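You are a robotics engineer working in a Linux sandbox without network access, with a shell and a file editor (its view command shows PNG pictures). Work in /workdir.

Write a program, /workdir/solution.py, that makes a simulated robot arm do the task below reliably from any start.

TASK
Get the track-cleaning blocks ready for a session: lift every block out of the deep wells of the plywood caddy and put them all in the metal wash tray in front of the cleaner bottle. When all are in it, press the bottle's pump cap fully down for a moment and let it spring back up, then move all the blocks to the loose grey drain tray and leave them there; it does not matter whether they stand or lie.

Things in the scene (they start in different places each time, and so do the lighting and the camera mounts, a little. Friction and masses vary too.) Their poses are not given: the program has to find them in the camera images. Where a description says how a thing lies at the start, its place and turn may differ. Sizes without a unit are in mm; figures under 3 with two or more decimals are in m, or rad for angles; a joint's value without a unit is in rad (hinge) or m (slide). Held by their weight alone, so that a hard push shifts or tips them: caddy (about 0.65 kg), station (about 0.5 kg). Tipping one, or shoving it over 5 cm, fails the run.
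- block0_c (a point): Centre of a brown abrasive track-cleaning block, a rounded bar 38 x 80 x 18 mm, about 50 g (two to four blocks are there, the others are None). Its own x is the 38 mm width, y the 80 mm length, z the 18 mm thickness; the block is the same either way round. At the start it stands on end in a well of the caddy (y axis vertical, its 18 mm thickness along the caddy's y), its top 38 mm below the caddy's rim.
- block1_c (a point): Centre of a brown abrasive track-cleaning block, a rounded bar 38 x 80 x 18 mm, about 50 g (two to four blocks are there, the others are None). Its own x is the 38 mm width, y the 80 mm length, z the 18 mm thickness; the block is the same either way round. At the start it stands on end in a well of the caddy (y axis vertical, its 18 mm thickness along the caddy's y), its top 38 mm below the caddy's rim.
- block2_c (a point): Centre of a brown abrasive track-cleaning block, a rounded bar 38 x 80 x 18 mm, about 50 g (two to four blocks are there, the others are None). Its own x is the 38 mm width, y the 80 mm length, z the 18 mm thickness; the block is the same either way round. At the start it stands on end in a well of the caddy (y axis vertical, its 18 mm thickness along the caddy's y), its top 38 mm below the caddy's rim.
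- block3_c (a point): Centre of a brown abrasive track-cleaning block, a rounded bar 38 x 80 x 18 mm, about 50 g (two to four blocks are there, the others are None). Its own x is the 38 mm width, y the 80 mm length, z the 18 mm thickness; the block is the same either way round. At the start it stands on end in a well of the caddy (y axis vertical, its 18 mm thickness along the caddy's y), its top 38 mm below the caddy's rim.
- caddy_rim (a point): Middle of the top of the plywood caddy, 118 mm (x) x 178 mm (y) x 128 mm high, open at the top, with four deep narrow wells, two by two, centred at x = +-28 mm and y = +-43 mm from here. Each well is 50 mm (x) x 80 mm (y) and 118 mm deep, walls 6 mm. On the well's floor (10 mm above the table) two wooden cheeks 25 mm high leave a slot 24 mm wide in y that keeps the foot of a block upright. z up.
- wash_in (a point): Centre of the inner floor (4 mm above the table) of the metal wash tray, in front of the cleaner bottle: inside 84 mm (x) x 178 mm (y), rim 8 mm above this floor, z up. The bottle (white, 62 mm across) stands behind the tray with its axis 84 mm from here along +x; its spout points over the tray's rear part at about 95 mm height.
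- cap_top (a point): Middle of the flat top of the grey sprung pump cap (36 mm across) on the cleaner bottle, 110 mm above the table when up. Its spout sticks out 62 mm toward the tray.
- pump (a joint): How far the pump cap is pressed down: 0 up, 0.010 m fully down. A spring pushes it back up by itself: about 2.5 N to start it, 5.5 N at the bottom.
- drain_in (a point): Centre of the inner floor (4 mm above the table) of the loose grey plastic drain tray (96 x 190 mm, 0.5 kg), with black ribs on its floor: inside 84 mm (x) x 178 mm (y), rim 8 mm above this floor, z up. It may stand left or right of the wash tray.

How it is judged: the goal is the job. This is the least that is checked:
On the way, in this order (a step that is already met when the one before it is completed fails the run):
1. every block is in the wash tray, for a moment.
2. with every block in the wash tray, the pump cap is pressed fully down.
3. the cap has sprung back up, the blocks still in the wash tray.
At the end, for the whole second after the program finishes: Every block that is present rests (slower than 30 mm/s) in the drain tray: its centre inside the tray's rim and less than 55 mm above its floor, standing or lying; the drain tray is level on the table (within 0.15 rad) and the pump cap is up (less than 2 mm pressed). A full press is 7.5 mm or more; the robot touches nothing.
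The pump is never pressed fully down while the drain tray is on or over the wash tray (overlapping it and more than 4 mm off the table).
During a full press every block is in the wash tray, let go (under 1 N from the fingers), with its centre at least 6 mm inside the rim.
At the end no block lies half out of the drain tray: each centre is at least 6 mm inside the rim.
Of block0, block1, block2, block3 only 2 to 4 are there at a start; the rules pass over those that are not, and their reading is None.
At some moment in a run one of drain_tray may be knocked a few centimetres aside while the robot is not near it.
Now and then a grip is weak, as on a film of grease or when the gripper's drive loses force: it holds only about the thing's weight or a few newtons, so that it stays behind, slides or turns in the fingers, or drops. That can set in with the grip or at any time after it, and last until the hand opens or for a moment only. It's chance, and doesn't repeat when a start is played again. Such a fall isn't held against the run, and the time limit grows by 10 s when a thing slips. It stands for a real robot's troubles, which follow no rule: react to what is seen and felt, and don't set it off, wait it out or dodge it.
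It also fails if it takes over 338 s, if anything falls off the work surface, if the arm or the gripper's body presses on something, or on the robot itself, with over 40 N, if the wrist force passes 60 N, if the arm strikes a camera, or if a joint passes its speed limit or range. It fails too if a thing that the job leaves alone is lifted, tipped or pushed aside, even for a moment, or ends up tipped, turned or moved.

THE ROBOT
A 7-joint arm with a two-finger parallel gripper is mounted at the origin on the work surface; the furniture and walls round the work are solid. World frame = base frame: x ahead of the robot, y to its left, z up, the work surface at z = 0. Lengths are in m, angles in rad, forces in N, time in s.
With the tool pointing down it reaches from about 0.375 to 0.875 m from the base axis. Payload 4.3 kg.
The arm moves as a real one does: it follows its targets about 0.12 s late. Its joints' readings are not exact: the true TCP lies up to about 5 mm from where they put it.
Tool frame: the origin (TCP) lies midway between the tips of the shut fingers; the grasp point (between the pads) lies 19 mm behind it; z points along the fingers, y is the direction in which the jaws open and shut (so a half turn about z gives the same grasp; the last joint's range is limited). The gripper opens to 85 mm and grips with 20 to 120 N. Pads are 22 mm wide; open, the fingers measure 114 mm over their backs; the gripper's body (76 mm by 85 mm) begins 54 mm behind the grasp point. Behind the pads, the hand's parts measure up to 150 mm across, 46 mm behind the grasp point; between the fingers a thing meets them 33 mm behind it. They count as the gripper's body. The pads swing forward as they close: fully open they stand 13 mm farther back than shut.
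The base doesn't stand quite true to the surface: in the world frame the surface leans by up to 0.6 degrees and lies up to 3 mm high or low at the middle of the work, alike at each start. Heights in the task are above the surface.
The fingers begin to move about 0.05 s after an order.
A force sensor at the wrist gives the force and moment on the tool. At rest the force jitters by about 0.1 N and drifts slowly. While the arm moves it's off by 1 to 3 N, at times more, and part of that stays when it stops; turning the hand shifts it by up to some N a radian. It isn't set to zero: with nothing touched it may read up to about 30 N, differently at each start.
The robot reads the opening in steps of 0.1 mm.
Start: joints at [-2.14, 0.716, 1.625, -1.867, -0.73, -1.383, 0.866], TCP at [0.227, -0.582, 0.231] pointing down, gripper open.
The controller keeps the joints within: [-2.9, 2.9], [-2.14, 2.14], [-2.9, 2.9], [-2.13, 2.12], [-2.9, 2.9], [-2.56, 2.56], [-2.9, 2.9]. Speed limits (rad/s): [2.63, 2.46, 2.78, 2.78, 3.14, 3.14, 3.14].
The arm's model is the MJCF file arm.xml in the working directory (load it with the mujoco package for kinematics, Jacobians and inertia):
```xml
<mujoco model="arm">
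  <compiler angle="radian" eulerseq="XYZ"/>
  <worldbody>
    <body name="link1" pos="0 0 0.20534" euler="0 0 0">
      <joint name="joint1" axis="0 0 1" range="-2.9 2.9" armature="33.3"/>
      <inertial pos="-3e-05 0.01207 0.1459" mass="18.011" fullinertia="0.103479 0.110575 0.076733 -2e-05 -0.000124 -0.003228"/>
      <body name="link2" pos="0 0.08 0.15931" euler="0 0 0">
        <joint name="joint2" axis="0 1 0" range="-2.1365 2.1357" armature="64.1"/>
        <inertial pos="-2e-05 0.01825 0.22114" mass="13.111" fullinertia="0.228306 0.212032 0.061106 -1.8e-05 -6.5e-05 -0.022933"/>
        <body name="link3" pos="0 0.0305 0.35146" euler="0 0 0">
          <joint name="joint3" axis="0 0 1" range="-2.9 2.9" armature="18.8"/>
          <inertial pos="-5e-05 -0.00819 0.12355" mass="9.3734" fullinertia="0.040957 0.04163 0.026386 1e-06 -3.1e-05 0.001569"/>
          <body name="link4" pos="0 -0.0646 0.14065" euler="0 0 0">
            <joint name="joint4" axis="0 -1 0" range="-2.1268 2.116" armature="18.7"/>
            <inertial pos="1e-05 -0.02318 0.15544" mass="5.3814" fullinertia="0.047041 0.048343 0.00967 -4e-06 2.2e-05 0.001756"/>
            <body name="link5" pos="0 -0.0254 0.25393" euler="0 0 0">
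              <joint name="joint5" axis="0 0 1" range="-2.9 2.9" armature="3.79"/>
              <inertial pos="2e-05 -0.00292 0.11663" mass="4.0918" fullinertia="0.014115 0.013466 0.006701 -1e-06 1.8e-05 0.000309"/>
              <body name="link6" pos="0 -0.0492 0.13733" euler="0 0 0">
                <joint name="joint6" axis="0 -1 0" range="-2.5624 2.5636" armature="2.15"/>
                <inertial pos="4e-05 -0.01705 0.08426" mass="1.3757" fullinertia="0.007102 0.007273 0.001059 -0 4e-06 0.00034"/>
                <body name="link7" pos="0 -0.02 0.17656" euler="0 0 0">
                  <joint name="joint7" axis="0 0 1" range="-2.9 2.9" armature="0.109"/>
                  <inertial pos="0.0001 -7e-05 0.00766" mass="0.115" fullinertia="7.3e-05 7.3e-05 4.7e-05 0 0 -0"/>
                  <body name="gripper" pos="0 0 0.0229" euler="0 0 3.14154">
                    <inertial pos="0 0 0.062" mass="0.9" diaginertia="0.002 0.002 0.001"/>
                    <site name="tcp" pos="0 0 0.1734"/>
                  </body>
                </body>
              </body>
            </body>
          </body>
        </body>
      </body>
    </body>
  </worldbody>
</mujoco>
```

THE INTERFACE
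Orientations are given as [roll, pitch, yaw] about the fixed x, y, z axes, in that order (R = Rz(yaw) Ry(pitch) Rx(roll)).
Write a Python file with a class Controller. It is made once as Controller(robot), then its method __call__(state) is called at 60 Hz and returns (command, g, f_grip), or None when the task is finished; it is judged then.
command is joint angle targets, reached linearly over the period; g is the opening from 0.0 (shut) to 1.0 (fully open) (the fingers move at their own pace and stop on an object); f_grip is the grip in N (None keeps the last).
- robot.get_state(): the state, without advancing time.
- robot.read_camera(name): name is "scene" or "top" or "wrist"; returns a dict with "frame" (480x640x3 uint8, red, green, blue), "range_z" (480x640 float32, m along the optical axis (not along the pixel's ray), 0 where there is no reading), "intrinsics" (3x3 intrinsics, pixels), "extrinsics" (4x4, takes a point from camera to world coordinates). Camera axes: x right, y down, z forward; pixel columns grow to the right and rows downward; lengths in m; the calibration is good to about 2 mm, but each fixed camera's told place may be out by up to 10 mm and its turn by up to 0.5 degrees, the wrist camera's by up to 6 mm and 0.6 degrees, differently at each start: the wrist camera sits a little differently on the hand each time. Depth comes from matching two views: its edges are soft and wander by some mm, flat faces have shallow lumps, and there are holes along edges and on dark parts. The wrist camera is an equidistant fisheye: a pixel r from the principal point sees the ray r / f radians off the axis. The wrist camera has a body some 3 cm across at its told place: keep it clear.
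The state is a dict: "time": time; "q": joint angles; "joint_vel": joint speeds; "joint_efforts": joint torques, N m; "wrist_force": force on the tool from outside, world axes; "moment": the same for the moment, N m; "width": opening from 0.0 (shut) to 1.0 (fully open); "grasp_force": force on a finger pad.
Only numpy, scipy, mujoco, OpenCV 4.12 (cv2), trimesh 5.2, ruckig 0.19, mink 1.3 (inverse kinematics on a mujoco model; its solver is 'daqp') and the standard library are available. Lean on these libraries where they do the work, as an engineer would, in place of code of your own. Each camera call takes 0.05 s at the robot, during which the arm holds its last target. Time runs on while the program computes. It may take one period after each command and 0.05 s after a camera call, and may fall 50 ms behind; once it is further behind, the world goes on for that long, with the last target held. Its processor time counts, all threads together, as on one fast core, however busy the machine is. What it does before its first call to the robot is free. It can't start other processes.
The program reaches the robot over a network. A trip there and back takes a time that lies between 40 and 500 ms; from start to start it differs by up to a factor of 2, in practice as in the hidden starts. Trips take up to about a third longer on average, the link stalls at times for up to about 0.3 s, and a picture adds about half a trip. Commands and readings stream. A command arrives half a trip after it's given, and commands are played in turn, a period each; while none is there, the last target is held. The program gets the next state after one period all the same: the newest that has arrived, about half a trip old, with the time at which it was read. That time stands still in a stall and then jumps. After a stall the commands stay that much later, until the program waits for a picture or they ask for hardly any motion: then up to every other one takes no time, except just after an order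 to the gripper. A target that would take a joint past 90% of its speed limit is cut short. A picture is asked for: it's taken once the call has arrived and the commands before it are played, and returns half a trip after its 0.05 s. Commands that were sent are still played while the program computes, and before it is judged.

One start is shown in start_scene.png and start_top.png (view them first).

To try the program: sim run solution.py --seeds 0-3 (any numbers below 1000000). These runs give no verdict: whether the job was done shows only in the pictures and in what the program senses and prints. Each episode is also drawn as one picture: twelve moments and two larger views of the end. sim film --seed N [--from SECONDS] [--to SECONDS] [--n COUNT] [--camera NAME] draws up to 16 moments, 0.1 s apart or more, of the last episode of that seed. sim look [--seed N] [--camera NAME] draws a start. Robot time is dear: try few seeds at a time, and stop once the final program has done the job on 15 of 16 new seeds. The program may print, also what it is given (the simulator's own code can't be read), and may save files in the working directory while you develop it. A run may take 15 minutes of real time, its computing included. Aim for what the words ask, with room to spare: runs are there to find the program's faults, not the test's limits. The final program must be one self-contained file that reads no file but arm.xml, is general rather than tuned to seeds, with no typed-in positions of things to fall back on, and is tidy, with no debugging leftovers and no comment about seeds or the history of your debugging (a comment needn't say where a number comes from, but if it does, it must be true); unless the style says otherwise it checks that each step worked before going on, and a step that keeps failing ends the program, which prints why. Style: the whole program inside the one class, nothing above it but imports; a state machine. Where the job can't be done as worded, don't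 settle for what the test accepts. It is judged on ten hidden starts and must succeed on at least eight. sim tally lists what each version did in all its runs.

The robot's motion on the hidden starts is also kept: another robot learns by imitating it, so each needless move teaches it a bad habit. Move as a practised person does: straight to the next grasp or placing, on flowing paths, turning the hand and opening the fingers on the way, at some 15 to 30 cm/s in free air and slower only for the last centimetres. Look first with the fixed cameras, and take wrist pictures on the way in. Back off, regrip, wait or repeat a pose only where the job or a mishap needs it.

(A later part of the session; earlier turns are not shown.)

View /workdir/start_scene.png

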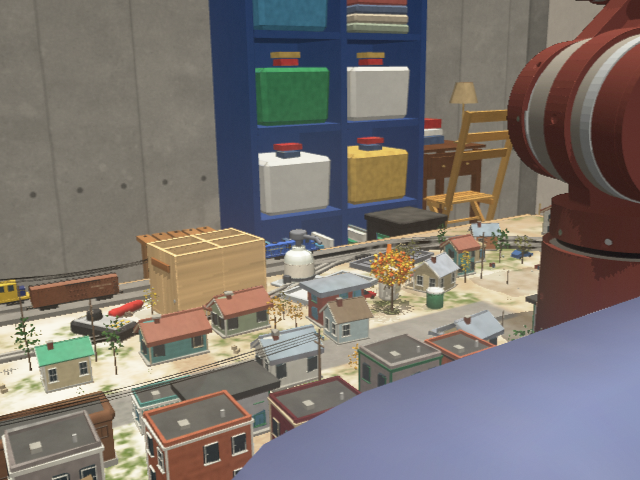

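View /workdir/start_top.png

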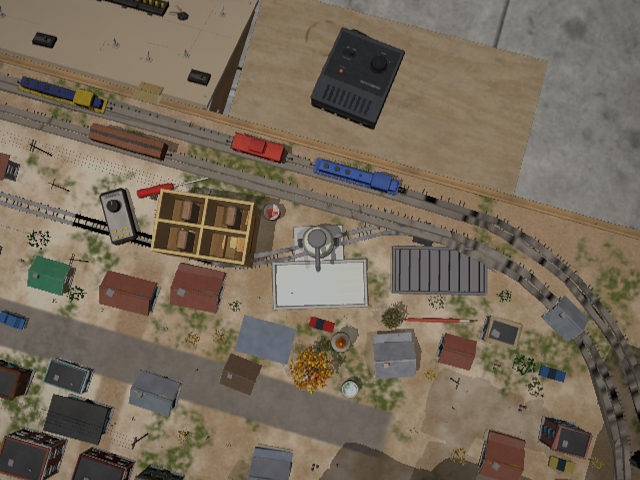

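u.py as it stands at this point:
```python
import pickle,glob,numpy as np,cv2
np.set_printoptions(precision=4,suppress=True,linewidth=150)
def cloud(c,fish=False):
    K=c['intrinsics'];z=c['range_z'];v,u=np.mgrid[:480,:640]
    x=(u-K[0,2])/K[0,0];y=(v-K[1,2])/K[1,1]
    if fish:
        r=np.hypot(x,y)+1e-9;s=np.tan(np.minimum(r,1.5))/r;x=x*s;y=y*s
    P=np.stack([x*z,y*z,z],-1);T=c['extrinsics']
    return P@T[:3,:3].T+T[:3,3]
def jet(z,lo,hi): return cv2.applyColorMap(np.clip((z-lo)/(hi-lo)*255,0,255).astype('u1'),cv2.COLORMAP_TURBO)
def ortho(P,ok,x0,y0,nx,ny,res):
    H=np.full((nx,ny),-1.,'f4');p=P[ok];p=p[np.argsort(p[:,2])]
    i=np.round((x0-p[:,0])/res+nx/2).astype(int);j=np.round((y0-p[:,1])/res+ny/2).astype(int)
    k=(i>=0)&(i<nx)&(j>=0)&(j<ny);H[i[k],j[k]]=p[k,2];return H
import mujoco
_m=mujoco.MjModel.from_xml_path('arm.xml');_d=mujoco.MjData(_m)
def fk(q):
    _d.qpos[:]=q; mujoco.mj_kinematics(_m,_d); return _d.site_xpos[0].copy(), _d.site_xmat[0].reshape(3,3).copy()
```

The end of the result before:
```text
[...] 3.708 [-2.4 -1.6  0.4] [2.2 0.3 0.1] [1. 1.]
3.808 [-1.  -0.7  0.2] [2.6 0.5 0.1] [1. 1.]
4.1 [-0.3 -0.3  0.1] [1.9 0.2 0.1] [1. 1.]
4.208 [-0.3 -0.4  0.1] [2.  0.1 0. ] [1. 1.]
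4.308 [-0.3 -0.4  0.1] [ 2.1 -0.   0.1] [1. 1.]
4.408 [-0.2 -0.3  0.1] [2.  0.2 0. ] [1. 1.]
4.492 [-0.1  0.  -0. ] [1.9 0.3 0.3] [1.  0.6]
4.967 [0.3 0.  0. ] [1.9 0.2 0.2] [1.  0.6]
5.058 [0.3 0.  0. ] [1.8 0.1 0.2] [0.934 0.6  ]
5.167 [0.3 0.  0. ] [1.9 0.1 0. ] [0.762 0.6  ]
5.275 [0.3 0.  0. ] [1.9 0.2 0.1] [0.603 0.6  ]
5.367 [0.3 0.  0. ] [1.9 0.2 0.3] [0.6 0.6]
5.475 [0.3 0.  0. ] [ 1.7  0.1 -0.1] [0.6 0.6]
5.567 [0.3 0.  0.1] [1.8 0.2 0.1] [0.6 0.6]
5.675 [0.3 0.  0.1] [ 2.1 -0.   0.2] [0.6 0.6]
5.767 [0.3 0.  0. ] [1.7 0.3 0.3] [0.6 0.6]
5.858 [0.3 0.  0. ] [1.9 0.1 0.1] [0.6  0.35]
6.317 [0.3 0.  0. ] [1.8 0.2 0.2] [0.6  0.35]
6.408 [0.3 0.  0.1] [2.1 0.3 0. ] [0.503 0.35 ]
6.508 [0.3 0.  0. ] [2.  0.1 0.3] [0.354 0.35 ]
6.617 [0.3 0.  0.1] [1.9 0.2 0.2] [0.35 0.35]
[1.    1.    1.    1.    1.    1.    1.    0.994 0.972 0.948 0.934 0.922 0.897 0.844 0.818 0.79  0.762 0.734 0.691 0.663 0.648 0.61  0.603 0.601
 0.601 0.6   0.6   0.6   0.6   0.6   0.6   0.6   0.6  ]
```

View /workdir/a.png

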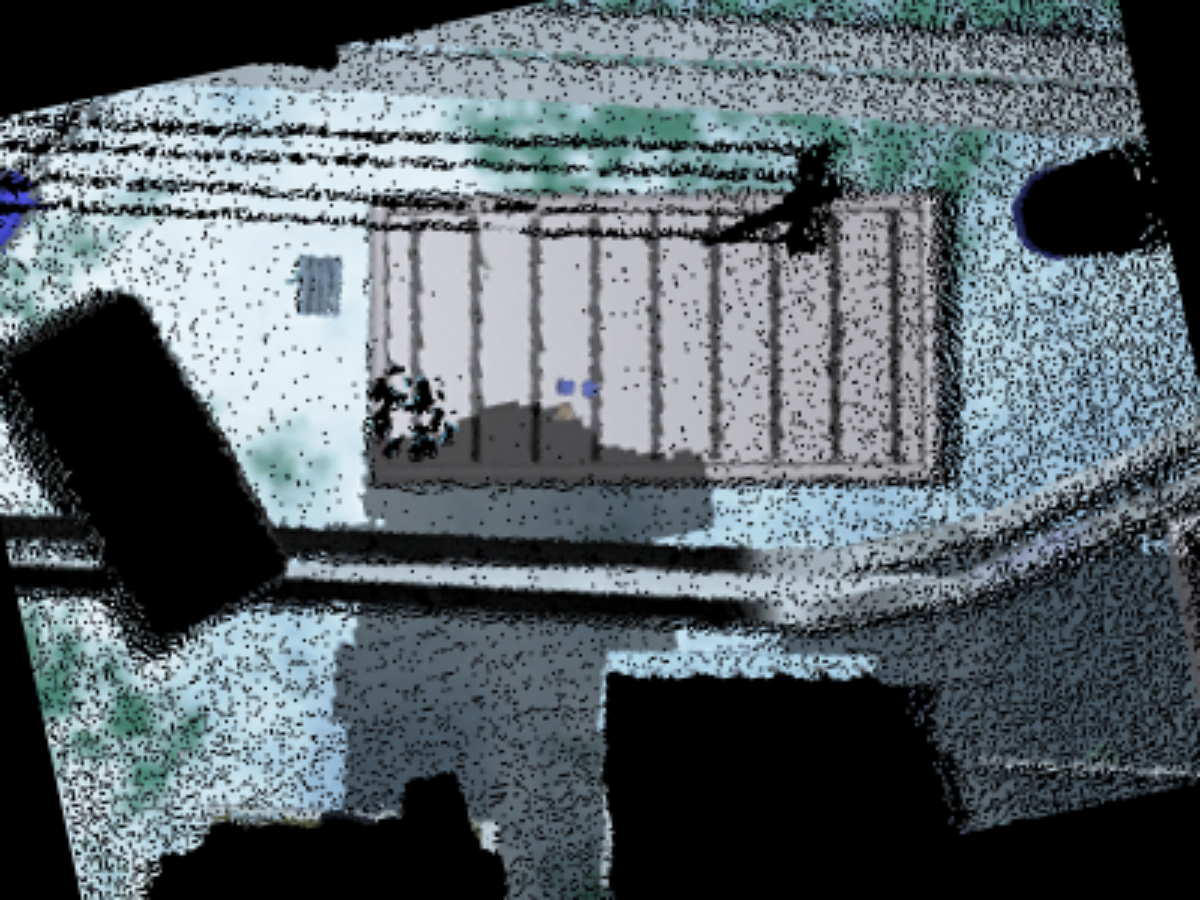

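```bash
cd /workdir; cat > core.py <<'E'
from collections import deque
from types import SimpleNamespace

import cv2
import mink
import mujoco
import numpy as np
from scipy import ndimage


class Controller:
    """Moves the blocks caddy -> wash tray, presses the pump, moves them on to the drain tray.

    A state machine: each state is a generator that yields once per control period and returns
    the name of the next state. The hand always points down; its pose is (x, y, z, yaw, elbow),
    where elbow is the angle of joint 3. A "site" is the caddy or a tray: a place, a turn and
    the table's height there. Heights are above the table unless they are called z.
    """

    DT = 1 / 60
    # Things (m)
    BLOCK = np.array([0.038, 0.080, 0.018])
    CADDY_RIM, WELL_FLOOR, CHEEK_TOP = 0.128, 0.010, 0.035
    WELLS = np.array([[x, y] for x in (-0.028, 0.028) for y in (-0.043, 0.043)])
    TRAY_FLOOR, TRAY_RIM, TRAY_HALF = 0.004, 0.012, np.array([0.042, 0.089])
    CAP_XY, CAP_TOP, PUMP_STROKE = np.array([0.084, 0.0]), 0.110, 0.010
    # Hand (m)
    OPENING = 0.085
    PAD_SIDE, PAD_HEEL = 0.011, -0.0505  # tool x of a pad's side, tool z of an open pad's rear face
    # Motion
    FAST, NEAR, ACCEL = 0.28, 0.16, 1.0
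    TURN_ARM = 0.16  # path length that counts for one radian of yaw or elbow
    CLEAR = 0.140  # lowest height of hand or load while travelling
    CELL = 0.001  # wrist height map

    def __init__(self, robot):
        self.robot = robot
        cv2.setNumThreads(1)
        self.model = mujoco.MjModel.from_xml_path("arm.xml")
        self.data = mujoco.MjData(self.model)
        self.arm = mink.Configuration(self.model)
        self.tool_task = mink.FrameTask("tcp", "site", position_cost=1.0, orientation_cost=0.5)
        self.elbow_task = mink.PostureTask(self.model, cost=[0, 0, 0.02, 0, 0, 0, 0])
        self.limits = [mink.ConfigurationLimit(self.model, min_distance_from_limits=0.04)]
        self.shapes = self._draw_shapes()
        self.rays = {}
        self.mount_error = np.zeros(3)
        self.forces = deque(maxlen=30)

        self.state = robot.get_state()
        self.arm.update(self.state["q"])
        tcp, rot = self._tool(self.state["q"])
        self.pose = np.r_[tcp, np.arctan2(rot[1, 0], rot[0, 0]), self.state["q"][2]]
        self.opening = self.OPENING
#STATES
    # ------------------------------------------------------------------ geometry

    @staticmethod
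    def _turn(yaw):
        c, s = np.cos(yaw), np.sin(yaw)
        return np.array([[c, -s], [s, c]])

    def _to_world(self, frame, xy):
        return frame.xy + np.asarray(xy) @ self._turn(frame.yaw).T

    def _to_local(self, frame, xy):
        return (np.asarray(xy) - frame.xy) @ self._turn(frame.yaw)

    def _tool(self, q):
        self.data.qpos[:] = q
        mujoco.mj_kinematics(self.model, self.data)
        return self.data.site_xpos[0].copy(), self.data.site_xmat[0].reshape(3, 3).copy()

    # ------------------------------------------------------------------ motion

    def _set_pose(self, pose):
        self.pose = pose
        target = mink.SE3.from_rotation_and_translation(
            mink.SO3.from_rpy_radians(np.pi, 0.0, pose[3]), pose[:3])
        self.tool_task.set_target(target)
        self.elbow_task.set_target(np.full(7, pose[4]))
        for _ in range(2):
            speed = mink.solve_ik(self.arm, [self.tool_task, self.elbow_task], self.DT, "daqp",
                                  damping=1e-6, limits=self.limits)
            self.arm.integrate_inplace(speed, self.DT)

    @staticmethod
    def _via(xy, z, yaw, speed, blend=0.0):
        """A waypoint, the speed on the way to it, and how far before it the corner is rounded."""
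        return np.r_[xy, z, yaw, 0.0], speed, blend

    def _plan_path(self, vias):
        """Poses, one per period, along the waypoints with rounded corners, from rest to rest."""
        scale = np.array([1, 1, 1, self.TURN_ARM, self.TURN_ARM])
        knots, legs = [self.pose * scale], []
        for pose, speed, blend in vias:
            if np.linalg.norm(pose * scale - knots[-1]) > 2e-4:
                knots.append(pose * scale)
                legs.append((speed, blend))
        if not legs:
            return self.pose[None]
        lengths = np.linalg.norm(np.diff(knots, axis=0), axis=1)
        heads = np.diff(knots, axis=0) / lengths[:, None]
        points, caps, used = [knots[0][None]], [[0.0]], 0.0
        for i, (speed, blend) in enumerate(legs):
            last = i == len(legs) - 1
            cut = 0.0 if last else min(blend, 0.98 * (lengths[i] - used), 0.7 * lengths[i + 1])
            count = int((lengths[i] - used - cut) / 0.001) + 2
            points.append(np.linspace(points[-1][-1], knots[i + 1] - cut * heads[i], count + 1)[1:])
            caps.append(np.full(count, speed))
            if cut:
                t = np.linspace(0, 1, int(cut / 0.0005) + 3)[1:, None]
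                points.append(knots[i + 1] + cut * (t ** 2 * heads[i + 1] - (1 - t) ** 2 * heads[i]))
                caps.append(np.linspace(speed, legs[i + 1][0], len(t)))
            used = cut
        points, speed = np.vstack(points), np.concatenate(caps)
        step = np.linalg.norm(np.diff(points, axis=0), axis=1)
        tangent = np.diff(points, axis=0) / step[:, None]
        bend = np.linalg.norm(np.diff(tangent, axis=0), axis=1) / np.maximum(step[1:], 3e-4)
        speed[1:-1] = np.minimum(speed[1:-1], np.sqrt(self.ACCEL / (bend + 1e-6)))
        speed[-1] = 0.0
        gain = 2 * self.ACCEL * np.r_[0, np.cumsum(step)]
        rising = gain + np.minimum.accumulate(speed ** 2 - gain)
        falling = np.minimum.accumulate((speed ** 2 + gain)[::-1])[::-1] - gain
        speed = np.sqrt(np.maximum(np.minimum(rising, falling), 0))
        times = np.r_[0, np.cumsum(2 * step / (speed[1:] + speed[:-1]))]
        ticks = np.arange(-2 * self.DT, times[-1] + 4 * self.DT, self.DT)
        poses = np.column_stack([np.interp(ticks, times, column) for column in points.T])
        return ndimage.uniform_filter1d(poses, 7, axis=0, mode="nearest") / scale

    def _move(self, vias, watch=None):
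        """Follows the waypoints. Brakes and returns False as soon as watch() is true."""
        poses = self._plan_path(vias)
        for i, pose in enumerate(poses):
            if watch and watch():
                speed = np.linalg.norm(pose[:3] - self.pose[:3]) / self.DT
                rates = np.linspace(1, 0, int(speed / (2 * self.ACCEL * self.DT)) + 2)[1:-1]
                for at in i - 1 + np.cumsum(rates):
                    self._set_pose(np.array([np.interp(at, np.arange(len(poses)), c) for c in poses.T]))
                    yield
                return False
            self._set_pose(pose)
            yield
        return True

    def _until(self, test, timeout):
        """Holds the pose until test() is true; returns False if it isn't in time."""
        for _ in range(int(timeout / self.DT)):
            if test():
                return True
            yield
        return False

    def _arrived(self, tolerance=0.001):
        return np.linalg.norm(self._tool(self.state["q"])[0] - self.pose[:3]) < tolerance

    def _width(self):
        return self.state["width"] * self.OPENING

    # ------------------------------------------------------------------ pictures and height maps

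    def _picture(self, name):
        """A camera's picture as world points, colours and a mask of the sound depth readings."""
        shot = self.robot.read_camera(name)
        if name not in self.rays:
            k = shot["intrinsics"]
            v, u = np.indices(shot["range_z"].shape)
            x, y = (u - k[0, 2]) / k[0, 0], (v - k[1, 2]) / k[1, 1]
            angle = np.hypot(x, y) + 1e-9
            spread = np.tan(angle) / angle if name == "wrist" else 1.0
            self.rays[name] = np.dstack([x * spread, y * spread, np.ones_like(x)]).astype(np.float32)
        depth, place = shot["range_z"], shot["extrinsics"].astype(np.float32)
        origin = place[:3, 3] - (place[:3, :3] @ self.mount_error if name == "wrist" else 0)
        points = cv2.transform(self.rays[name] * depth[..., None], np.c_[place[:3, :3], origin])
        box = np.ones((3, 3), np.uint8)
        jump = cv2.dilate(depth, box) - cv2.erode(np.where(depth > 0, depth, np.float32(9)), box)
        sound = (depth > 0) & (jump < 0.04 * depth)
        return SimpleNamespace(points=points, colour=shot["frame"], sound=sound, place=place)

    @staticmethod
    def _fit_table(points):
        """The lowest broad plane among the points, as (a, b, c) of z = a x + b y + c."""
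        points = points[np.abs(points[:, 2]) < 0.035].astype(float)
        basis, z = np.c_[points[:, :2], np.ones(len(points))], points[:, 2]
        keep = z < np.percentile(z, 70)
        for _ in range(10):
            plane = np.linalg.lstsq(basis[keep], z[keep], rcond=None)[0]
            off = z - basis @ plane
            spread = np.std(off[keep])
            keep = (off < 1.7 * spread) & (off > -3 * spread)
        return plane

    def _height_map(self, picture, keep, low, high, cell):
        """Heights above the table on a grid (rows along x, columns along y), with colours."""
        x, y = picture.points[..., 0], picture.points[..., 1]
        keep = keep & (x > low[0]) & (x < high[0]) & (y > low[1]) & (y < high[1])
        points, colours = picture.points[keep], picture.colour[keep]
        plane = self._fit_table(points[::23])
        heights = (points @ np.float32([-plane[0], -plane[1], 1]) - np.float32(plane[2]))
        shape = np.ceil((np.asarray(high) - low) / cell).astype(int) + 1
        cells = np.rint((points[:, :2] - np.float32(low)) / np.float32(cell)).astype(np.int32)
        index = cells[:, 0] * shape[1] + cells[:, 1]
        height = np.full(shape.prod(), -1, np.float32)
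        np.maximum.at(height, index, heights)
        colour = np.zeros((shape.prod(), 3), np.uint8)
        uppermost = heights == height[index]
        colour[index[uppermost]] = colours[uppermost]
        height, colour = height.reshape(shape), colour.reshape(*shape, 3)
        box, hole = np.ones((3, 3), np.uint8), height == -1
        height = np.where(hole, cv2.morphologyEx(height, cv2.MORPH_CLOSE, box), height)
        colour = np.where(hole[..., None], cv2.morphologyEx(colour, cv2.MORPH_CLOSE, box), colour)
        return SimpleNamespace(height=height, colour=colour, low=np.array(low), cell=cell, plane=plane)

    @staticmethod
    def _sample(grid, layer, xy):
        """A layer's values at world positions."""
        cells = np.rint((xy - grid.low) / grid.cell).astype(int)
        return layer[np.clip(cells[..., 0], 0, layer.shape[0] - 1),
                     np.clip(cells[..., 1], 0, layer.shape[1] - 1)]

    def _calibrate_wrist(self):
        """Finds the wrist camera's offset on the hand from where it sees the open pads."""
        picture = self._picture("wrist")
        tcp, rot = self._tool(self.state["q"])
        points = (picture.points[picture.sound] - tcp) @ rot
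        points = points[(np.abs(points[:, 2] + 0.035) < 0.027) & (np.abs(points[:, 1]) < 0.06)]
        found = []
        for side in (-1, 1):
            x, y, z = (points[side * points[:, 1] > 0.03] * [1, side, 1]).T
            middle = np.abs(z + 0.031) < 0.009
            if middle.sum() < 100:
                return False
            edge = np.percentile(x[middle], 85)
            inner = middle & (np.abs(x - edge + 0.011) < 0.006)
            face = np.median(y[inner & (y < np.percentile(y[middle], 10) + 0.003)])
            across = np.abs(y - face - 0.0035) < 0.002
            edge = np.median(x[middle & across & (x > edge - 0.003)])
            heel = np.median(z[across & (np.abs(x - edge + 0.0032) < 0.0018) & (z < -0.035)])
            found.append([edge - self.PAD_SIDE, side * face, heel - self.PAD_HEEL])
        error = np.mean(found, axis=0)
        if not np.all(np.abs(error) < 0.012):
            return False
        self.mount_error = picture.place[:3, :3].T @ rot @ error
        return True

    # ------------------------------------------------------------------ finding the sites

    def _draw_shapes(self):
        """Templates on a 1 mm grid about each site's origin, one channel per feature layer."""
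        x, y = np.mgrid[-130:131, -130:131].astype(float)

        def box(half_x, half_y, at_x=0, at_y=0):
            return (np.clip(half_x + 0.5 - np.abs(x - at_x), 0, 1)
                    * np.clip(half_y + 0.5 - np.abs(y - at_y), 0, 1))

        def contrast(inside, outside):
            return inside / inside.sum() - outside / outside.sum()

        walls = box(59, 89) - sum(box(25, 40, *well) for well in 1000 * self.WELLS)
        floor, tray = box(42, 89), box(48, 95)
        ribs = sum(box(40, 2, 0, at) for at in range(-80, 81, 20))
        radius = np.hypot(x - 84, y)
        head = np.maximum(radius < 18, box(31, 5, 53))
        edge = floor - box(34, 81)
        apron = box(54, 101) - tray
        shapes = {
            "caddy": [contrast(walls, box(66, 96) - walls)],
            "tray": [contrast(tray - floor, edge + apron) / 2, contrast(edge, tray - floor + apron) / 2],
            "station": [contrast(head, (radius < 70) * (1 - head)) / 2,
                        contrast(1.0 * (radius < 28), floor * (1 - head)) / 4,
                        contrast(floor * (1 - head), (box(60, 107) - tray) * (x < 40)) / 4],
            "ribs": [contrast(ribs, floor - ribs), contrast(floor, box(60, 107) - tray) / 4],
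        }
        return {name: np.dstack(layers).astype(np.float32) for name, layers in shapes.items()}

    def _match(self, grid, layers, shape, yaws, coarse=1, around=None, reach=0.0):
        """Best place and turn of a template on the feature layers: (xy, yaw, score)."""
        image = np.dstack(layers).astype(np.float32)
        cell, low = grid.cell * coarse, grid.low
        half = int(0.125 / cell)
        if around is not None:
            size = (2 * (half + int(np.ceil(reach / cell))) + 1) * coarse
            corner = np.rint((around - low) / grid.cell - (size - 1) / 2)
            image = cv2.warpAffine(image, np.c_[np.eye(2), -corner[::-1]], (size, size),
                                   flags=cv2.INTER_NEAREST)
            low = low + corner * grid.cell
        if coarse > 1:
            image = cv2.resize(image, None, fx=1 / coarse, fy=1 / coarse, interpolation=cv2.INTER_AREA)
            low = low + (coarse - 1) / 2 * grid.cell
        zoom = 0.001 / cell
        template = cv2.GaussianBlur(self.shapes[shape], (0, 0), 0.5 / zoom) / zoom ** 2
        scores, places = [], []
        for yaw in yaws:
            warp = cv2.getRotationMatrix2D((130, 130), np.degrees(yaw), zoom)
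            warp[:, 2] += half - 130
            score = cv2.matchTemplate(image, cv2.warpAffine(template, warp, (2 * half + 1,) * 2),
                                      cv2.TM_CCORR)
            i, j = np.unravel_index(np.argmax(score), score.shape)
            scores.append(score[i, j])
            places.append([self._peak(score[:, j]), self._peak(score[i])])
        best = int(np.argmax(scores))
        yaw = np.interp(self._peak(np.array(scores)), np.arange(len(yaws)), yaws)
        return low + (np.array(places[best]) + half) * cell, yaw, scores[best]

    @staticmethod
    def _peak(values):
        """Fractional index of the largest value."""
        i = int(np.argmax(values))
        if i in (0, len(values) - 1):
            return float(i)
        a, b, c = values[i - 1:i + 2]
        return i + 0.5 * (c - a) / max(2 * b - a - c, 1e-9)

    def _survey_sites(self):
        """Finds the three sites in the top picture and keeps its heights as the background."""
        picture = self._picture("top")
        grid = self._height_map(picture, picture.points[..., 2] < 0.3, (0.25, -0.62), (0.98, 0.62), 0.002)
        height = cv2.medianBlur(grid.height, 3)
        colour = grid.colour.astype(np.float32) + 1
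        light = np.log(colour.mean(axis=2))
        flat = np.abs(height - 0.005) < 0.015
        tint = (colour.max(axis=2) - colour.min(axis=2)) / colour.max(axis=2)
        grey = flat * np.clip(1.5 - tint / 0.15, 0, 1)
        lines = flat * np.clip(cv2.morphologyEx(light, cv2.MORPH_BLACKHAT, np.ones((1, 5))) / 0.4, 0, 1)
        layers = {
            "caddy": ("caddy", [np.abs(height - self.CADDY_RIM) < 0.025]),
            "wash": ("station", [np.abs(height - 0.1) < 0.025, height > 0.04, grey]),
            "drain": ("ribs", [lines, grey]),
        }
        sites = {}
        for name, (shape, features) in layers.items():
            xy, yaw, _ = self._match(grid, features, shape, np.arange(-0.8, 0.81, 0.1), 2)
            xy, yaw, score = self._match(grid, features, shape, yaw + np.linspace(-0.1, 0.1, 9), 1, xy, 0.008)
            sites[name] = SimpleNamespace(name=name, xy=xy, yaw=yaw, z=0.0, score=score, seen=False)
        grid.height = np.maximum(height, 0)
        return sites, grid

    def _scan(self):
        """A height map of what the wrist camera sees, without the hand and its load."""
        picture = self._picture("wrist")
        tcp = self._tool(self.state["q"])[0]
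        ceiling = tcp[2] - 0.004 if self.load is None else tcp[2] - self.load.hang - 0.004
        keep = picture.sound & (picture.points[..., 2] < ceiling)
        reach = np.array([0.19, 0.26])
        centre = tcp[:2] + self._turn(self.pose[3]) @ [0.03, 0]
        scan = self._height_map(picture, keep, centre - reach, centre + reach, self.CELL)
        scan.picture = picture
        return scan

    def _refine_site(self, scan, site):
        """Updates a site's place, turn and table height from a wrist scan; False if not found."""
        height = scan.height
        if site.name == "caddy":
            shape, layers = "caddy", [np.abs(height - self.CADDY_RIM) < 0.005]
        else:
            shape = "tray"
            layers = [np.abs(height - self.TRAY_RIM) < 0.0045, np.abs(height - self.TRAY_FLOOR) < 0.002]
        reach, swing = (0.075, 0.5) if site.name == "drain" else (0.035, 0.15)
        yaws = site.yaw + np.arange(-swing, swing + 0.01, 0.05)
        xy, yaw, _ = self._match(scan, layers, shape, yaws, 3, site.xy, reach)
        xy, yaw, site.score = self._match(scan, layers, shape, yaw + np.linspace(-0.03, 0.03, 5), 1, xy, 0.003)
        if site.score < 0.3:
            return False
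        site.xy, site.yaw, site.z, site.seen = xy, yaw, scan.plane @ np.r_[xy, 1], True
        return True

    # ------------------------------------------------------------------ finding the blocks

    def _find_blocks(self, scan):
        """Blocks in any attitude, each recognised by the size and colour of its upper face."""
        height = scan.height
        smooth = cv2.medianBlur(height, 3)
        rough = cv2.blur(np.abs(smooth - cv2.blur(smooth, (3, 3))), (3, 3))
        slope = cv2.magnitude(cv2.Sobel(smooth, -1, 1, 0), cv2.Sobel(smooth, -1, 0, 1)) / (8 * scan.cell)
        seeds = ((smooth > 0.0145) & (rough < 0.0004) & (slope < 1.3)).astype(np.uint8)
        seeds = cv2.morphologyEx(seeds, cv2.MORPH_OPEN, np.ones((5, 5), np.uint8))
        count, labels, stats, _ = cv2.connectedComponentsWithStats(seeds, connectivity=4)
        blocks = []
        for label in range(1, count):
            left, top, wide, tall, area = stats[label]
            if not 120 < area < 3400:
                continue
            corner = np.maximum([top - 5, left - 5], 0)
            window = np.s_[corner[0]:top + tall + 5, corner[1]:left + wide + 5]
            seed = labels[window] == label
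            xy = scan.low + (np.moveaxis(np.indices(seed.shape), 0, -1) + corner) * scan.cell
            points = np.dstack([xy, smooth[window]])
            middle = points[seed].mean(axis=0)
            axes = np.linalg.eigh(np.cov(points[seed].T))[1]
            normal = axes[:, 0] * np.sign(axes[2, 0])
            off = np.abs((points - middle) @ normal)
            face = (cv2.dilate(seed.astype(np.uint8), np.ones((9, 9), np.uint8)) > 0) & (off < 0.0025)
            if np.mean(off[seed] < 0.0015) < 0.8 or not self._is_block(scan, window, seed, points):
                continue
            block = self._block_under(points[face], normal, axes[:, 1:])
            if block and all(np.linalg.norm(block.centre - b.centre) > 0.014 for b in blocks):
                blocks.append(block)
        return blocks

    def _is_block(self, scan, window, seed, points):
        """Whether a face is brown and is not part of the background."""
        red, green, blue = np.median(scan.colour[window][seed], axis=0) + 1
        before = np.median(self._sample(self.background, self.background.height, points[seed][:, :2]))
        self.dbg = (round(green / red, 2), round(blue / red, 2), round(float(before), 3))
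        return (0.55 < green / red < 0.92 and 0.35 < blue / red < 0.85
                and np.median(points[seed][:, 2]) > before + 0.005)

    def _block_under(self, face, normal, span):
        """The block that has these points as a face, or None if no face is of their size."""
        middle = face.mean(axis=0)
        rect = cv2.minAreaRect(np.float32((face - middle) @ span * 1000))
        sides = np.array(rect[1]) / 1000
        order = np.argsort(sides)
        directions = (span @ self._turn(np.radians(rect[2])))[:, order]
        short, long = sides[order]
        for across, along, under in ((2, 0, 1), (2, 1, 0), (0, 1, 2)):
            if (-0.007 < short - self.BLOCK[across] < 0.005
                    and 0.62 * self.BLOCK[along] < long < self.BLOCK[along] + 0.006):
                axes = np.zeros((3, 3))
                axes[:, across], axes[:, along], axes[:, under] = *directions.T, normal
                centre = middle + span @ rect[0] / 1000 - normal * self.BLOCK[under] / 2
                rise = np.abs(axes[2]) @ self.BLOCK / 2
                if centre[2] - rise < -0.008:
                    continue
                return SimpleNamespace(centre=centre, axes=axes, top=centre[2] + rise,
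                                       bottom=centre[2] - rise, upright=abs(axes[2, 1]) > 0.985, dbg=(short, long, self.dbg))
        return None
E
cat > t.py <<'E'
from u import *
import core,time,sys
class R:
    def __init__(s,d): s.d=d
    def get_state(s): return s.d['state']
    def read_camera(s,n): return s.d[n]
def draw(C,im,g,site,hx=.048,hy=.095,col=(0,0,255)):
    p=C._to_world(site,[[hx,hy],[hx,-hy],[-hx,-hy],[-hx,hy]]);p=((p-g.low)/g.cell)[:,::-1]
    cv2.polylines(im,[np.int32(p*16)],True,col,1,shift=4)
if __name__=='__main__':
  ims=[]
  for f in sorted(glob.glob('data/s*.pkl')):
    d=pickle.load(open(f,'rb'));C=core.Controller(R(d));t=time.process_time()
    ok=C._calibrate_wrist();S,g=C._survey_sites();print(round(time.process_time()-t,2),ok,C.mount_error*1000,[(s.xy.round(3),round(s.yaw,2),round(float(s.score),2)) for s in S.values()])
    im=g.colour[...,::-1].copy()
    draw(C,im,g,S['caddy'],.059,.089);draw(C,im,g,S['wash']);draw(C,im,g,S['drain']);ims.append(im[::-1,::-1][60:300])
  cv2.imwrite('a.png',np.vstack([np.hstack(ims[i:i+2]) for i in range(0,10,2)]))
  pics,_=pickle.load(open('data/ex1_969.pkl','rb'))
  d={'state':pics[1]['state'],'top':pics[0],'wrist':pics[1]};C=core.Controller(R(d));C._calibrate_wrist();S,C.background=C._survey_sites();C.load=None
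  C.background.height[:]=0
  ims=[]
  for i,n in((2,'caddy'),(3,'caddy'),(7,'caddy'),(13,'caddy'),(3,'wash'),(14,'wash'),(16,'drain')):
    d['wrist']=pics[i];C.state=pics[i]['state'];C.pose[3]=0;t=time.process_time();sc=C._scan();t1=time.process_time();ok=C._refine_site(sc,S[n]);t2=time.process_time();B=C._find_blocks(sc)
    print(i,ok,S[n],round(t1-t,3),round(t2-t1,3),round(time.process_time()-t2,3),sc.plane)
    for b in B: print('   ',b.centre,b.top,b.upright,b.dbg)
    im=jet(sc.height,-.005,.14 if n=='caddy' else .03);draw(C,im,sc,S[n],*((.059,.089) if n=='caddy' else (.048,.095)),col=(255,255,255));ims.append(im[::-1,::-1][:380,:520])
  cv2.imwrite('b.png',np.vstack([np.hstack(ims[1:4]),np.hstack(ims[4:7])]))
E
OMP_NUM_THREADS=1 OPENBLAS_NUM_THREADS=1 python t.py
```

View /workdir/a.png

View /workdir/b.png

```text
3.5 True [-3.7762  2.8819 -1.2788] [(array([ 0.569, -0.314]), np.float64(0.12), 0.57), (array([ 0.547, -0.014]), np.float64(-0.05), 0.82), (array([0.634, 0.203]), np.float64(-0.04), 0.52)]
3.15 True [ 2.3417  3.8843 -2.3408] [(array([0.657, 0.171]), np.float64(-0.26), 0.61), (array([ 0.557, -0.081]), np.float64(0.14), 0.88), (array([ 0.581, -0.346]), np.float64(0.14), 0.59)]
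1.77 True [ 0.6832  0.651  -3.796 ] [(array([ 0.572, -0.335]), np.float64(0.03), 0.53), (array([ 0.54 , -0.062]), np.float64(-0.03), 0.92), (array([0.682, 0.188]), np.float64(-0.21), 0.66)]
1.86 True [ 0.5005 -2.0508  3.0864] [(array([0.643, 0.182]), np.float64(-0.14), 0.7), (array([ 0.555, -0.042]), np.float64(-0.03), 0.89), (array([ 0.575, -0.308]), np.float64(-0.2), 0.63)]
2.01 True [ 1.9312 -4.173   0.7305] [(array([ 0.566, -0.333]), np.float64(-0.06), 0.6), (array([ 0.575, -0.06 ]), np.float64(-0.03), 0.85), (array([0.652, 0.196]), np.float64(-0.28), 0.54)]
2.02 True [1.1624 4.4018 1.1511] [(array([0.651, 0.178]), np.float64(-0.13), 0.69), (array([ 0.559, -0.044]), np.float64(-0.01), 0.92), (array([ 0.605, -0.374]), np.float64(-0.28), 0.38)]
1.98 True [ 2.2579  1.7624 -5.0432] [(array([0.651, 0.123]), np.float64(-0.19), 0.64), (array([ 0.546, -0.079]), np.float64(-0.18), 0.89), (array([ 0.588, -0.339]), np.float64(-0.1), 0.56)]
1.99 True [ 2.8336  0.7364 -2.642 ] [(array([ 0.586, -0.304]), np.float64(0.11), 0.6), (array([ 0.558, -0.04 ]), np.float64(-0.19), 0.92), (array([0.668, 0.19 ]), np.float64(0.24), 0.64)]
1.63 True [-1.2123  1.1372 -1.9562] [(array([ 0.58 , -0.314]), np.float64(-0.08), 0.61), (array([ 0.57, -0.04]), np.float64(-0.09), 0.91), (array([0.663, 0.208]), np.float64(0.19), 0.62)]
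1.75 True [-1.8308  2.1447 -1.6731] [(array([0.646, 0.193]), np.float64(0.14), 0.75), (array([ 0.561, -0.026]), np.float64(-0.11), 0.82), (array([ 0.576, -0.334]), np.float64(-0.08), 0.59)]
2 True namespace(name='caddy', xy=array([ 0.5703, -0.3254]), yaw=np.float64(0.026676552295684615), z=np.float64(0.0016699174479372532), score=np.float32(0.6941751), seen=True) 0.046 0.123 0.022 [-0.0115  0.0076  0.0107]
    [ 0.4306 -0.31    0.0642] 0.08226234189847839 False (np.float64(0.0392010383605957), np.float64(0.059674854278564456), (np.float64(0.66), np.float64(0.56), 0.0))
    [ 0.5351 -0.284   0.0498] 0.09047992980753483 True (np.float64(0.01601080131530762), np.float64(0.03309743499755859), (np.float64(0.84), np.float64(0.68), 0.0))
    [ 0.5398 -0.3689  0.05  ] 0.09037834660002954 True (np.float64(0.015029796600341797), np.float64(0.02601367378234863), (np.float64(0.82), np.float64(0.66), 0.0))
3 True namespace(name='caddy', xy=array([ 0.5703, -0.3253]), yaw=np.float64(0.02672852754592878), z=np.float64(0.0015820120563091716), score=np.float32(0.67392105), seen=True) 0.056 0.151 0.021 [-0.0117  0.0073  0.0106]
    [ 0.4306 -0.3099  0.0643] 0.08219122840910341 False (np.float64(0.03941275405883789), np.float64(0.059501312255859376), (np.float64(0.66), np.float64(0.56), 0.0))
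    [ 0.5352 -0.2845  0.05  ] 0.09023117238591662 True (np.float64(0.015001115798950195), np.float64(0.03003733253479004), (np.float64(0.84), np.float64(0.68), 0.0))
    [ 0.5399 -0.3683  0.0501] 0.09022081366479422 True (np.float64(0.0160124454498291), np.float64(0.028006004333496093), (np.float64(0.82), np.float64(0.66), 0.0))
7 True namespace(name='caddy', xy=array([ 0.5704, -0.3252]), yaw=np.float64(0.02493397235870347), z=np.float64(0.0015740481010966447), score=np.float32(0.6742636), seen=True) 0.049 0.142 0.021 [-0.0111  0.0074  0.0103]
    [ 0.5353 -0.2827  0.0501] 0.09048362463355236 True (np.float64(0.01600360298156738), np.float64(0.02700185775756836), (np.float64(0.83), np.float64(0.68), 0.0))
13 True namespace(name='caddy', xy=array([ 0.5706, -0.3255]), yaw=np.float64(0.025771486759185676), z=np.float64(0.0016335016975114868), score=np.float32(0.6187559), seen=True) 0.064 0.151 0.02 [-0.0119  0.0077  0.0109]
3 True namespace(name='wash', xy=array([ 0.5364, -0.0495]), yaw=np.float64(-0.025775120854377942), z=np.float64(0.003981309183531727), score=np.float32(0.3070647), seen=True) 0.067 0.309 0.029 [-0.0117  0.0073  0.0106]
    [ 0.4306 -0.3099  0.0643] 0.08219122840910341 False (np.float64(0.03941275405883789), np.float64(0.059501312255859376), (np.float64(0.66), np.float64(0.56), 0.0))
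    [ 0.5352 -0.2845  0.05  ] 0.09023117238591662 True (np.float64(0.015001115798950195), np.float64(0.03003733253479004), (np.float64(0.84), np.float64(0.68), 0.0))
    [ 0.5399 -0.3683  0.0501] 0.09022081366479422 True (np.float64(0.0160124454498291), np.float64(0.028006004333496093), (np.float64(0.82), np.float64(0.66), 0.0))
14 True namespace(name='wash', xy=array([ 0.5361, -0.0526]), yaw=np.float64(-0.0271479111909868), z=np.float64(0.0013269991606538138), score=np.float32(0.69793165), seen=True) 0.075 0.288 0.019 [-0.0135  0.0046  0.0088]
    [ 0.4127 -0.2879  0.0414] 0.08590194290333683 False (np.float64(0.015370722770690917), np.float64(0.029955987930297853), (np.float64(0.66), np.float64(0.56), 0.0))
    [0.5633 0.1844 0.0188] 0.038846628410568115 False (np.float64(0.017320701599121094), np.float64(0.07623945617675781), (np.float64(0.68), np.float64(0.58), 0.0))
16 True namespace(name='drain', xy=array([0.6826, 0.1947]), yaw=np.float64(-0.20053844094276457), z=np.float64(-0.0015281281666717234), score=np.float32(0.61748195), seen=True) 0.072 0.55 0.02 [-0.0143  0.002   0.0078]
    [0.5394 0.3522 0.0448] 0.06360808743658815 False (np.float64(0.04221296691894531), np.float64(0.057087059020996096), (np.float64(0.65), np.float64(0.56), 0.0))
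    [0.5407 0.176  0.043 ] 0.06276807540996751 False (np.float64(0.03387464141845703), np.float64(0.052815914154052734), (np.float64(0.65), np.float64(0.55), 0.0))
    [0.5637 0.184  0.0189] 0.03888735776895169 False (np.float64(0.018104228973388672), np.float64(0.07451283264160156), (np.float64(0.68), np.float64(0.58), 0.0))
```

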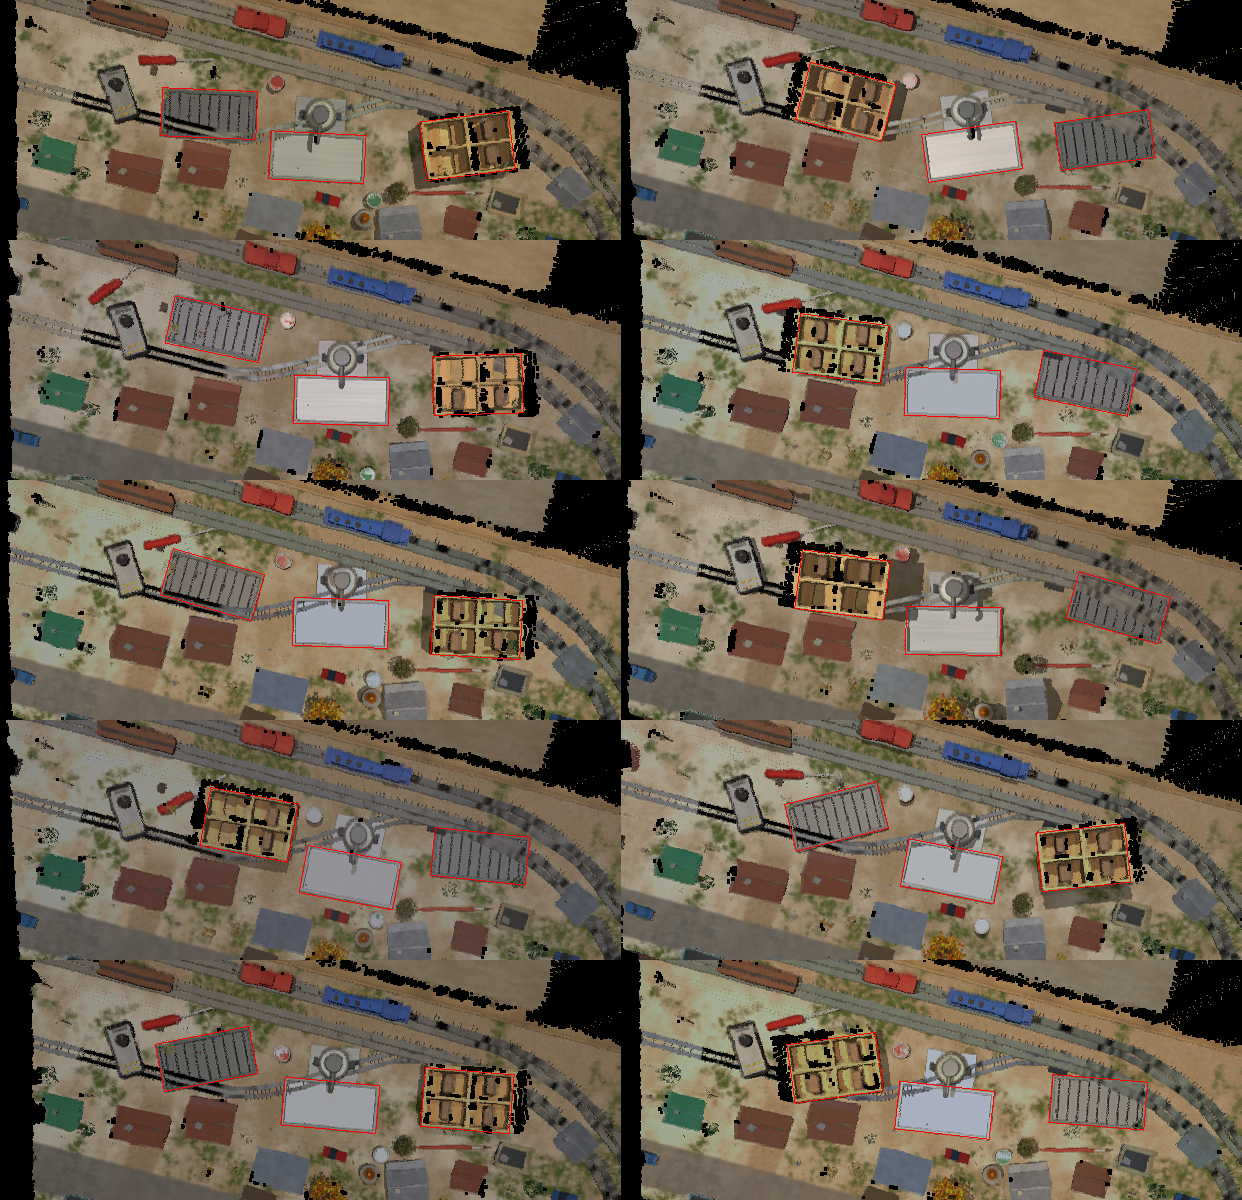

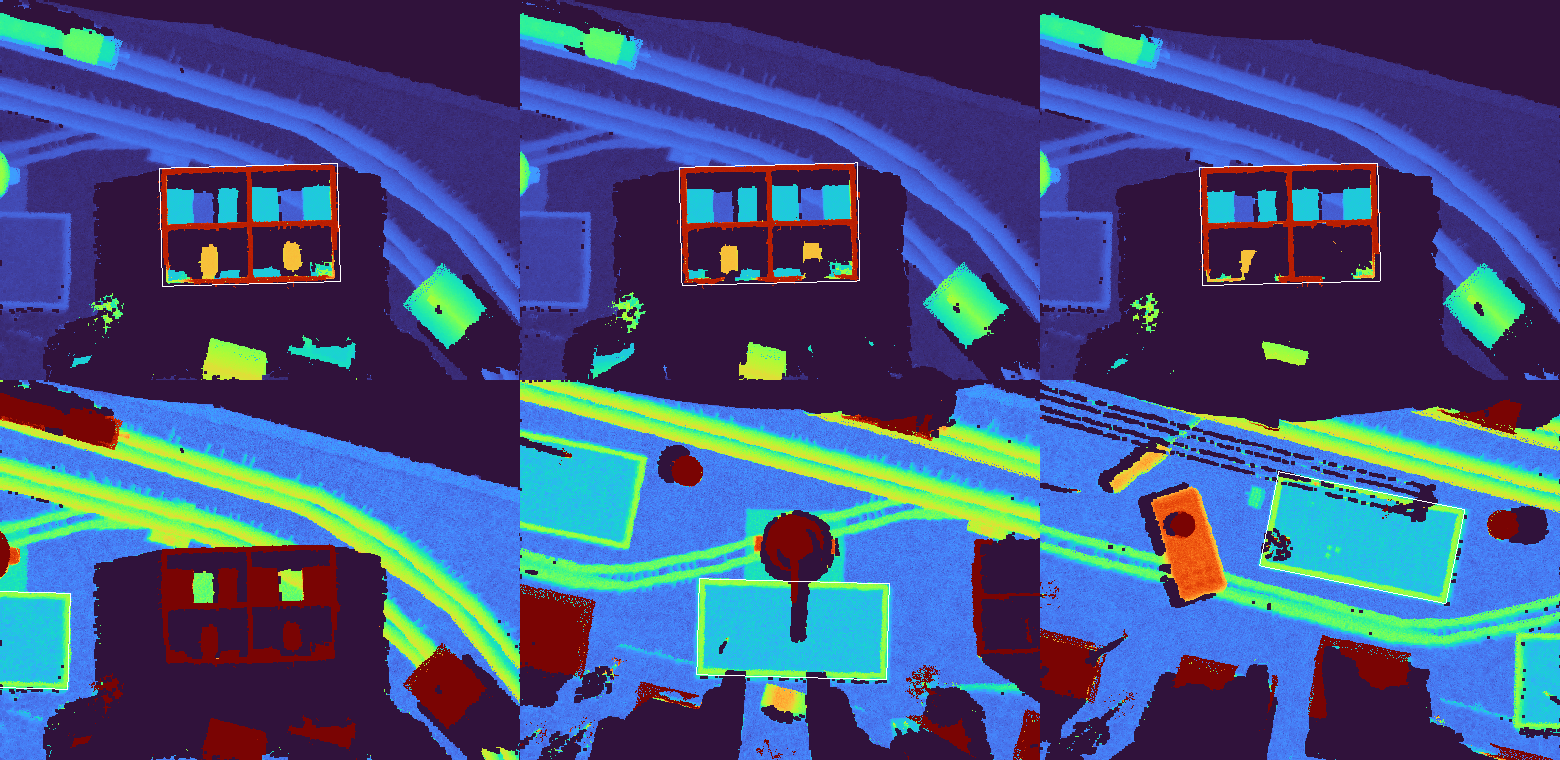

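```bash
cd /workdir; python - <<'E'
s=open('core.py').read()
old=s[s.index("        scores, places = [], []"):s.index("            i, j = np.unravel_index")]
new='''        channels = cv2.split(image)
        scores, places = [], []
        for yaw in yaws:
            warp = cv2.getRotationMatrix2D((130, 130), np.degrees(yaw), zoom)
            warp[:, 2] += half - 130
            turned = cv2.split(cv2.warpAffine(template, warp, (2 * half + 1,) * 2))
            score = sum(cv2.matchTemplate(a, b, cv2.TM_CCORR) for a, b in zip(channels, turned))
'''
open('core.py','w').write(s.replace(old,new))
E
OMP_NUM_THREADS=1 OPENBLAS_NUM_THREADS=1 python -m cProfile -s tottime t.py | cut -c1-220 | grep -v "^    \[" | head -40
```

```text
1.33 True [-3.7762  2.8819 -1.2788] [(array([ 0.569, -0.314]), np.float64(0.12), 0.57), (array([ 0.547, -0.014]), np.float64(-0.05), 0.82), (array([0.634, 0.203]), np.float64(-0.04), 0.52)]
2.19 True [ 2.3417  3.8843 -2.3408] [(array([0.657, 0.171]), np.float64(-0.26), 0.61), (array([ 0.557, -0.081]), np.float64(0.14), 0.88), (array([ 0.581, -0.346]), np.float64(0.14), 0.59)]
1.64 True [ 0.6832  0.651  -3.796 ] [(array([ 0.572, -0.335]), np.float64(0.03), 0.53), (array([ 0.54 , -0.062]), np.float64(-0.03), 0.92), (array([0.682, 0.188]), np.float64(-0.21), 0.66)]
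1.61 True [ 0.5005 -2.0508  3.0864] [(array([0.643, 0.182]), np.float64(-0.14), 0.7), (array([ 0.555, -0.042]), np.float64(-0.03), 0.89), (array([ 0.575, -0.308]), np.float64(-0.2), 0.63)]
0.79 True [ 1.9312 -4.173   0.7305] [(array([ 0.566, -0.333]), np.float64(-0.06), 0.6), (array([ 0.575, -0.06 ]), np.float64(-0.03), 0.85), (array([0.652, 0.196]), np.float64(-0.28), 0.54)]
1.19 True [1.1624 4.4018 1.1511] [(array([0.651, 0.178]), np.float64(-0.13), 0.69), (array([ 0.559, -0.044]), np.float64(-0.01), 0.92), (array([ 0.605, -0.374]), np.float64(-0.28), 0.38)]
1.07 True [ 2.2579  1.7624 -5.0432] [(array([0.651, 0.123]), np.float64(-0.19), 0.64), (array([ 0.546, -0.079]), np.float64(-0.18), 0.89), (array([ 0.588, -0.339]), np.float64(-0.1), 0.56)]
0.83 True [ 2.8336  0.7364 -2.642 ] [(array([ 0.586, -0.304]), np.float64(0.11), 0.6), (array([ 0.558, -0.04 ]), np.float64(-0.19), 0.92), (array([0.668, 0.19 ]), np.float64(0.24), 0.64)]
0.75 True [-1.2123  1.1372 -1.9562] [(array([ 0.58 , -0.314]), np.float64(-0.08), 0.61), (array([ 0.57, -0.04]), np.float64(-0.09), 0.91), (array([0.663, 0.208]), np.float64(0.19), 0.62)]
0.78 True [-1.8308  2.1447 -1.6731] [(array([0.646, 0.193]), np.float64(0.14), 0.75), (array([ 0.561, -0.026]), np.float64(-0.11), 0.82), (array([ 0.576, -0.334]), np.float64(-0.08), 0.59)]
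2 True namespace(name='caddy', xy=array([ 0.5703, -0.3254]), yaw=np.float64(0.026676552295684615), z=np.float64(0.0016699174479372532), score=np.float32(0.6941751), seen=True) 0.042 0.11 0.026 [-0.0115  0.0076  0.0107]
3 True namespace(name='caddy', xy=array([ 0.5703, -0.3253]), yaw=np.float64(0.02672852754592878), z=np.float64(0.0015820120563091716), score=np.float32(0.67392105), seen=True) 0.038 0.112 0.022 [-0.0117  0.0073  0.0106]
7 True namespace(name='caddy', xy=array([ 0.5704, -0.3252]), yaw=np.float64(0.02493397235870347), z=np.float64(0.0015740481010966447), score=np.float32(0.6742636), seen=True) 0.039 0.109 0.018 [-0.0111  0.0074  0.0103]
13 True namespace(name='caddy', xy=array([ 0.5706, -0.3255]), yaw=np.float64(0.025771486759185676), z=np.float64(0.0016335016975114868), score=np.float32(0.6187559), seen=True) 0.039 0.107 0.017 [-0.0119  0.0077  0.0109]
3 True namespace(name='wash', xy=array([ 0.5364, -0.0495]), yaw=np.float64(-0.025775120854377942), z=np.float64(0.003981309183531727), score=np.float32(0.3070647), seen=True) 0.049 0.271 0.03 [-0.0117  0.0073  0.0106]
14 True namespace(name='wash', xy=array([ 0.5361, -0.0526]), yaw=np.float64(-0.0271479111909868), z=np.float64(0.0013269991606538138), score=np.float32(0.69793165), seen=True) 0.045 0.223 0.015 [-0.0135  0.0046  0.0088]
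16 True namespace(name='drain', xy=array([0.6826, 0.1947]), yaw=np.float64(-0.20053805828094512), z=np.float64(-0.0015281281666717234), score=np.float32(0.61748195), seen=True) 0.049 0.445 0.016 [-0.0143  0.002   0.0078]
         641162 function calls (624857 primitive calls) in 18.922 seconds

   Ordered by: internal time

   ncalls  tottime  percall  cumtime  percall filename:lineno(function)
     1864    7.059    0.004    7.059    0.004 {matchTemplate}
      223    2.093    0.009    2.096    0.009 _shape_base_impl.py:676(dstack)
       11    1.225    0.111    5.169    0.470 core.py:221(_calibrate_wrist)
       29    1.165    0.040    4.333    0.149 core.py:162(_picture)
     1913    0.721    0.000    0.721    0.000 {method 'reduce' of 'numpy.ufunc' objects}
       18    0.679    0.038    0.881    0.049 core.py:193(_height_map)
       22    0.513    0.023    0.513    0.023 numeric.py:247(ones_like)
      242    0.452    0.002    0.498    0.002 core.py:252(box)
      110    0.424    0.004    0.427    0.004 numeric.py:1779(indices)
     1281    0.389    0.000    0.389    0.000 {method 'astype' of 'numpy.ndarray' objects}
       88    0.335    0.004    0.347    0.004 core.py:256(contrast)
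        2    0.275    0.137    0.275    0.137 {imwrite}
     1003    0.273    0.000    0.273    0.000 {warpAffine}
        7    0.156    0.022    0.156    0.022 {applyColorMap}
    75/60    0.150    0.002    0.202    0.003 {built-in method _imp.exec_dynamic}
    75/72    0.145    0.002    0.167    0.002 {built-in method _imp.create_dynamic}
       80    0.124    0.002    8.000    0.100 core.py:276(_match)
       11    0.118    0.011    0.118    0.011 {built-in method _pickle.load}
```

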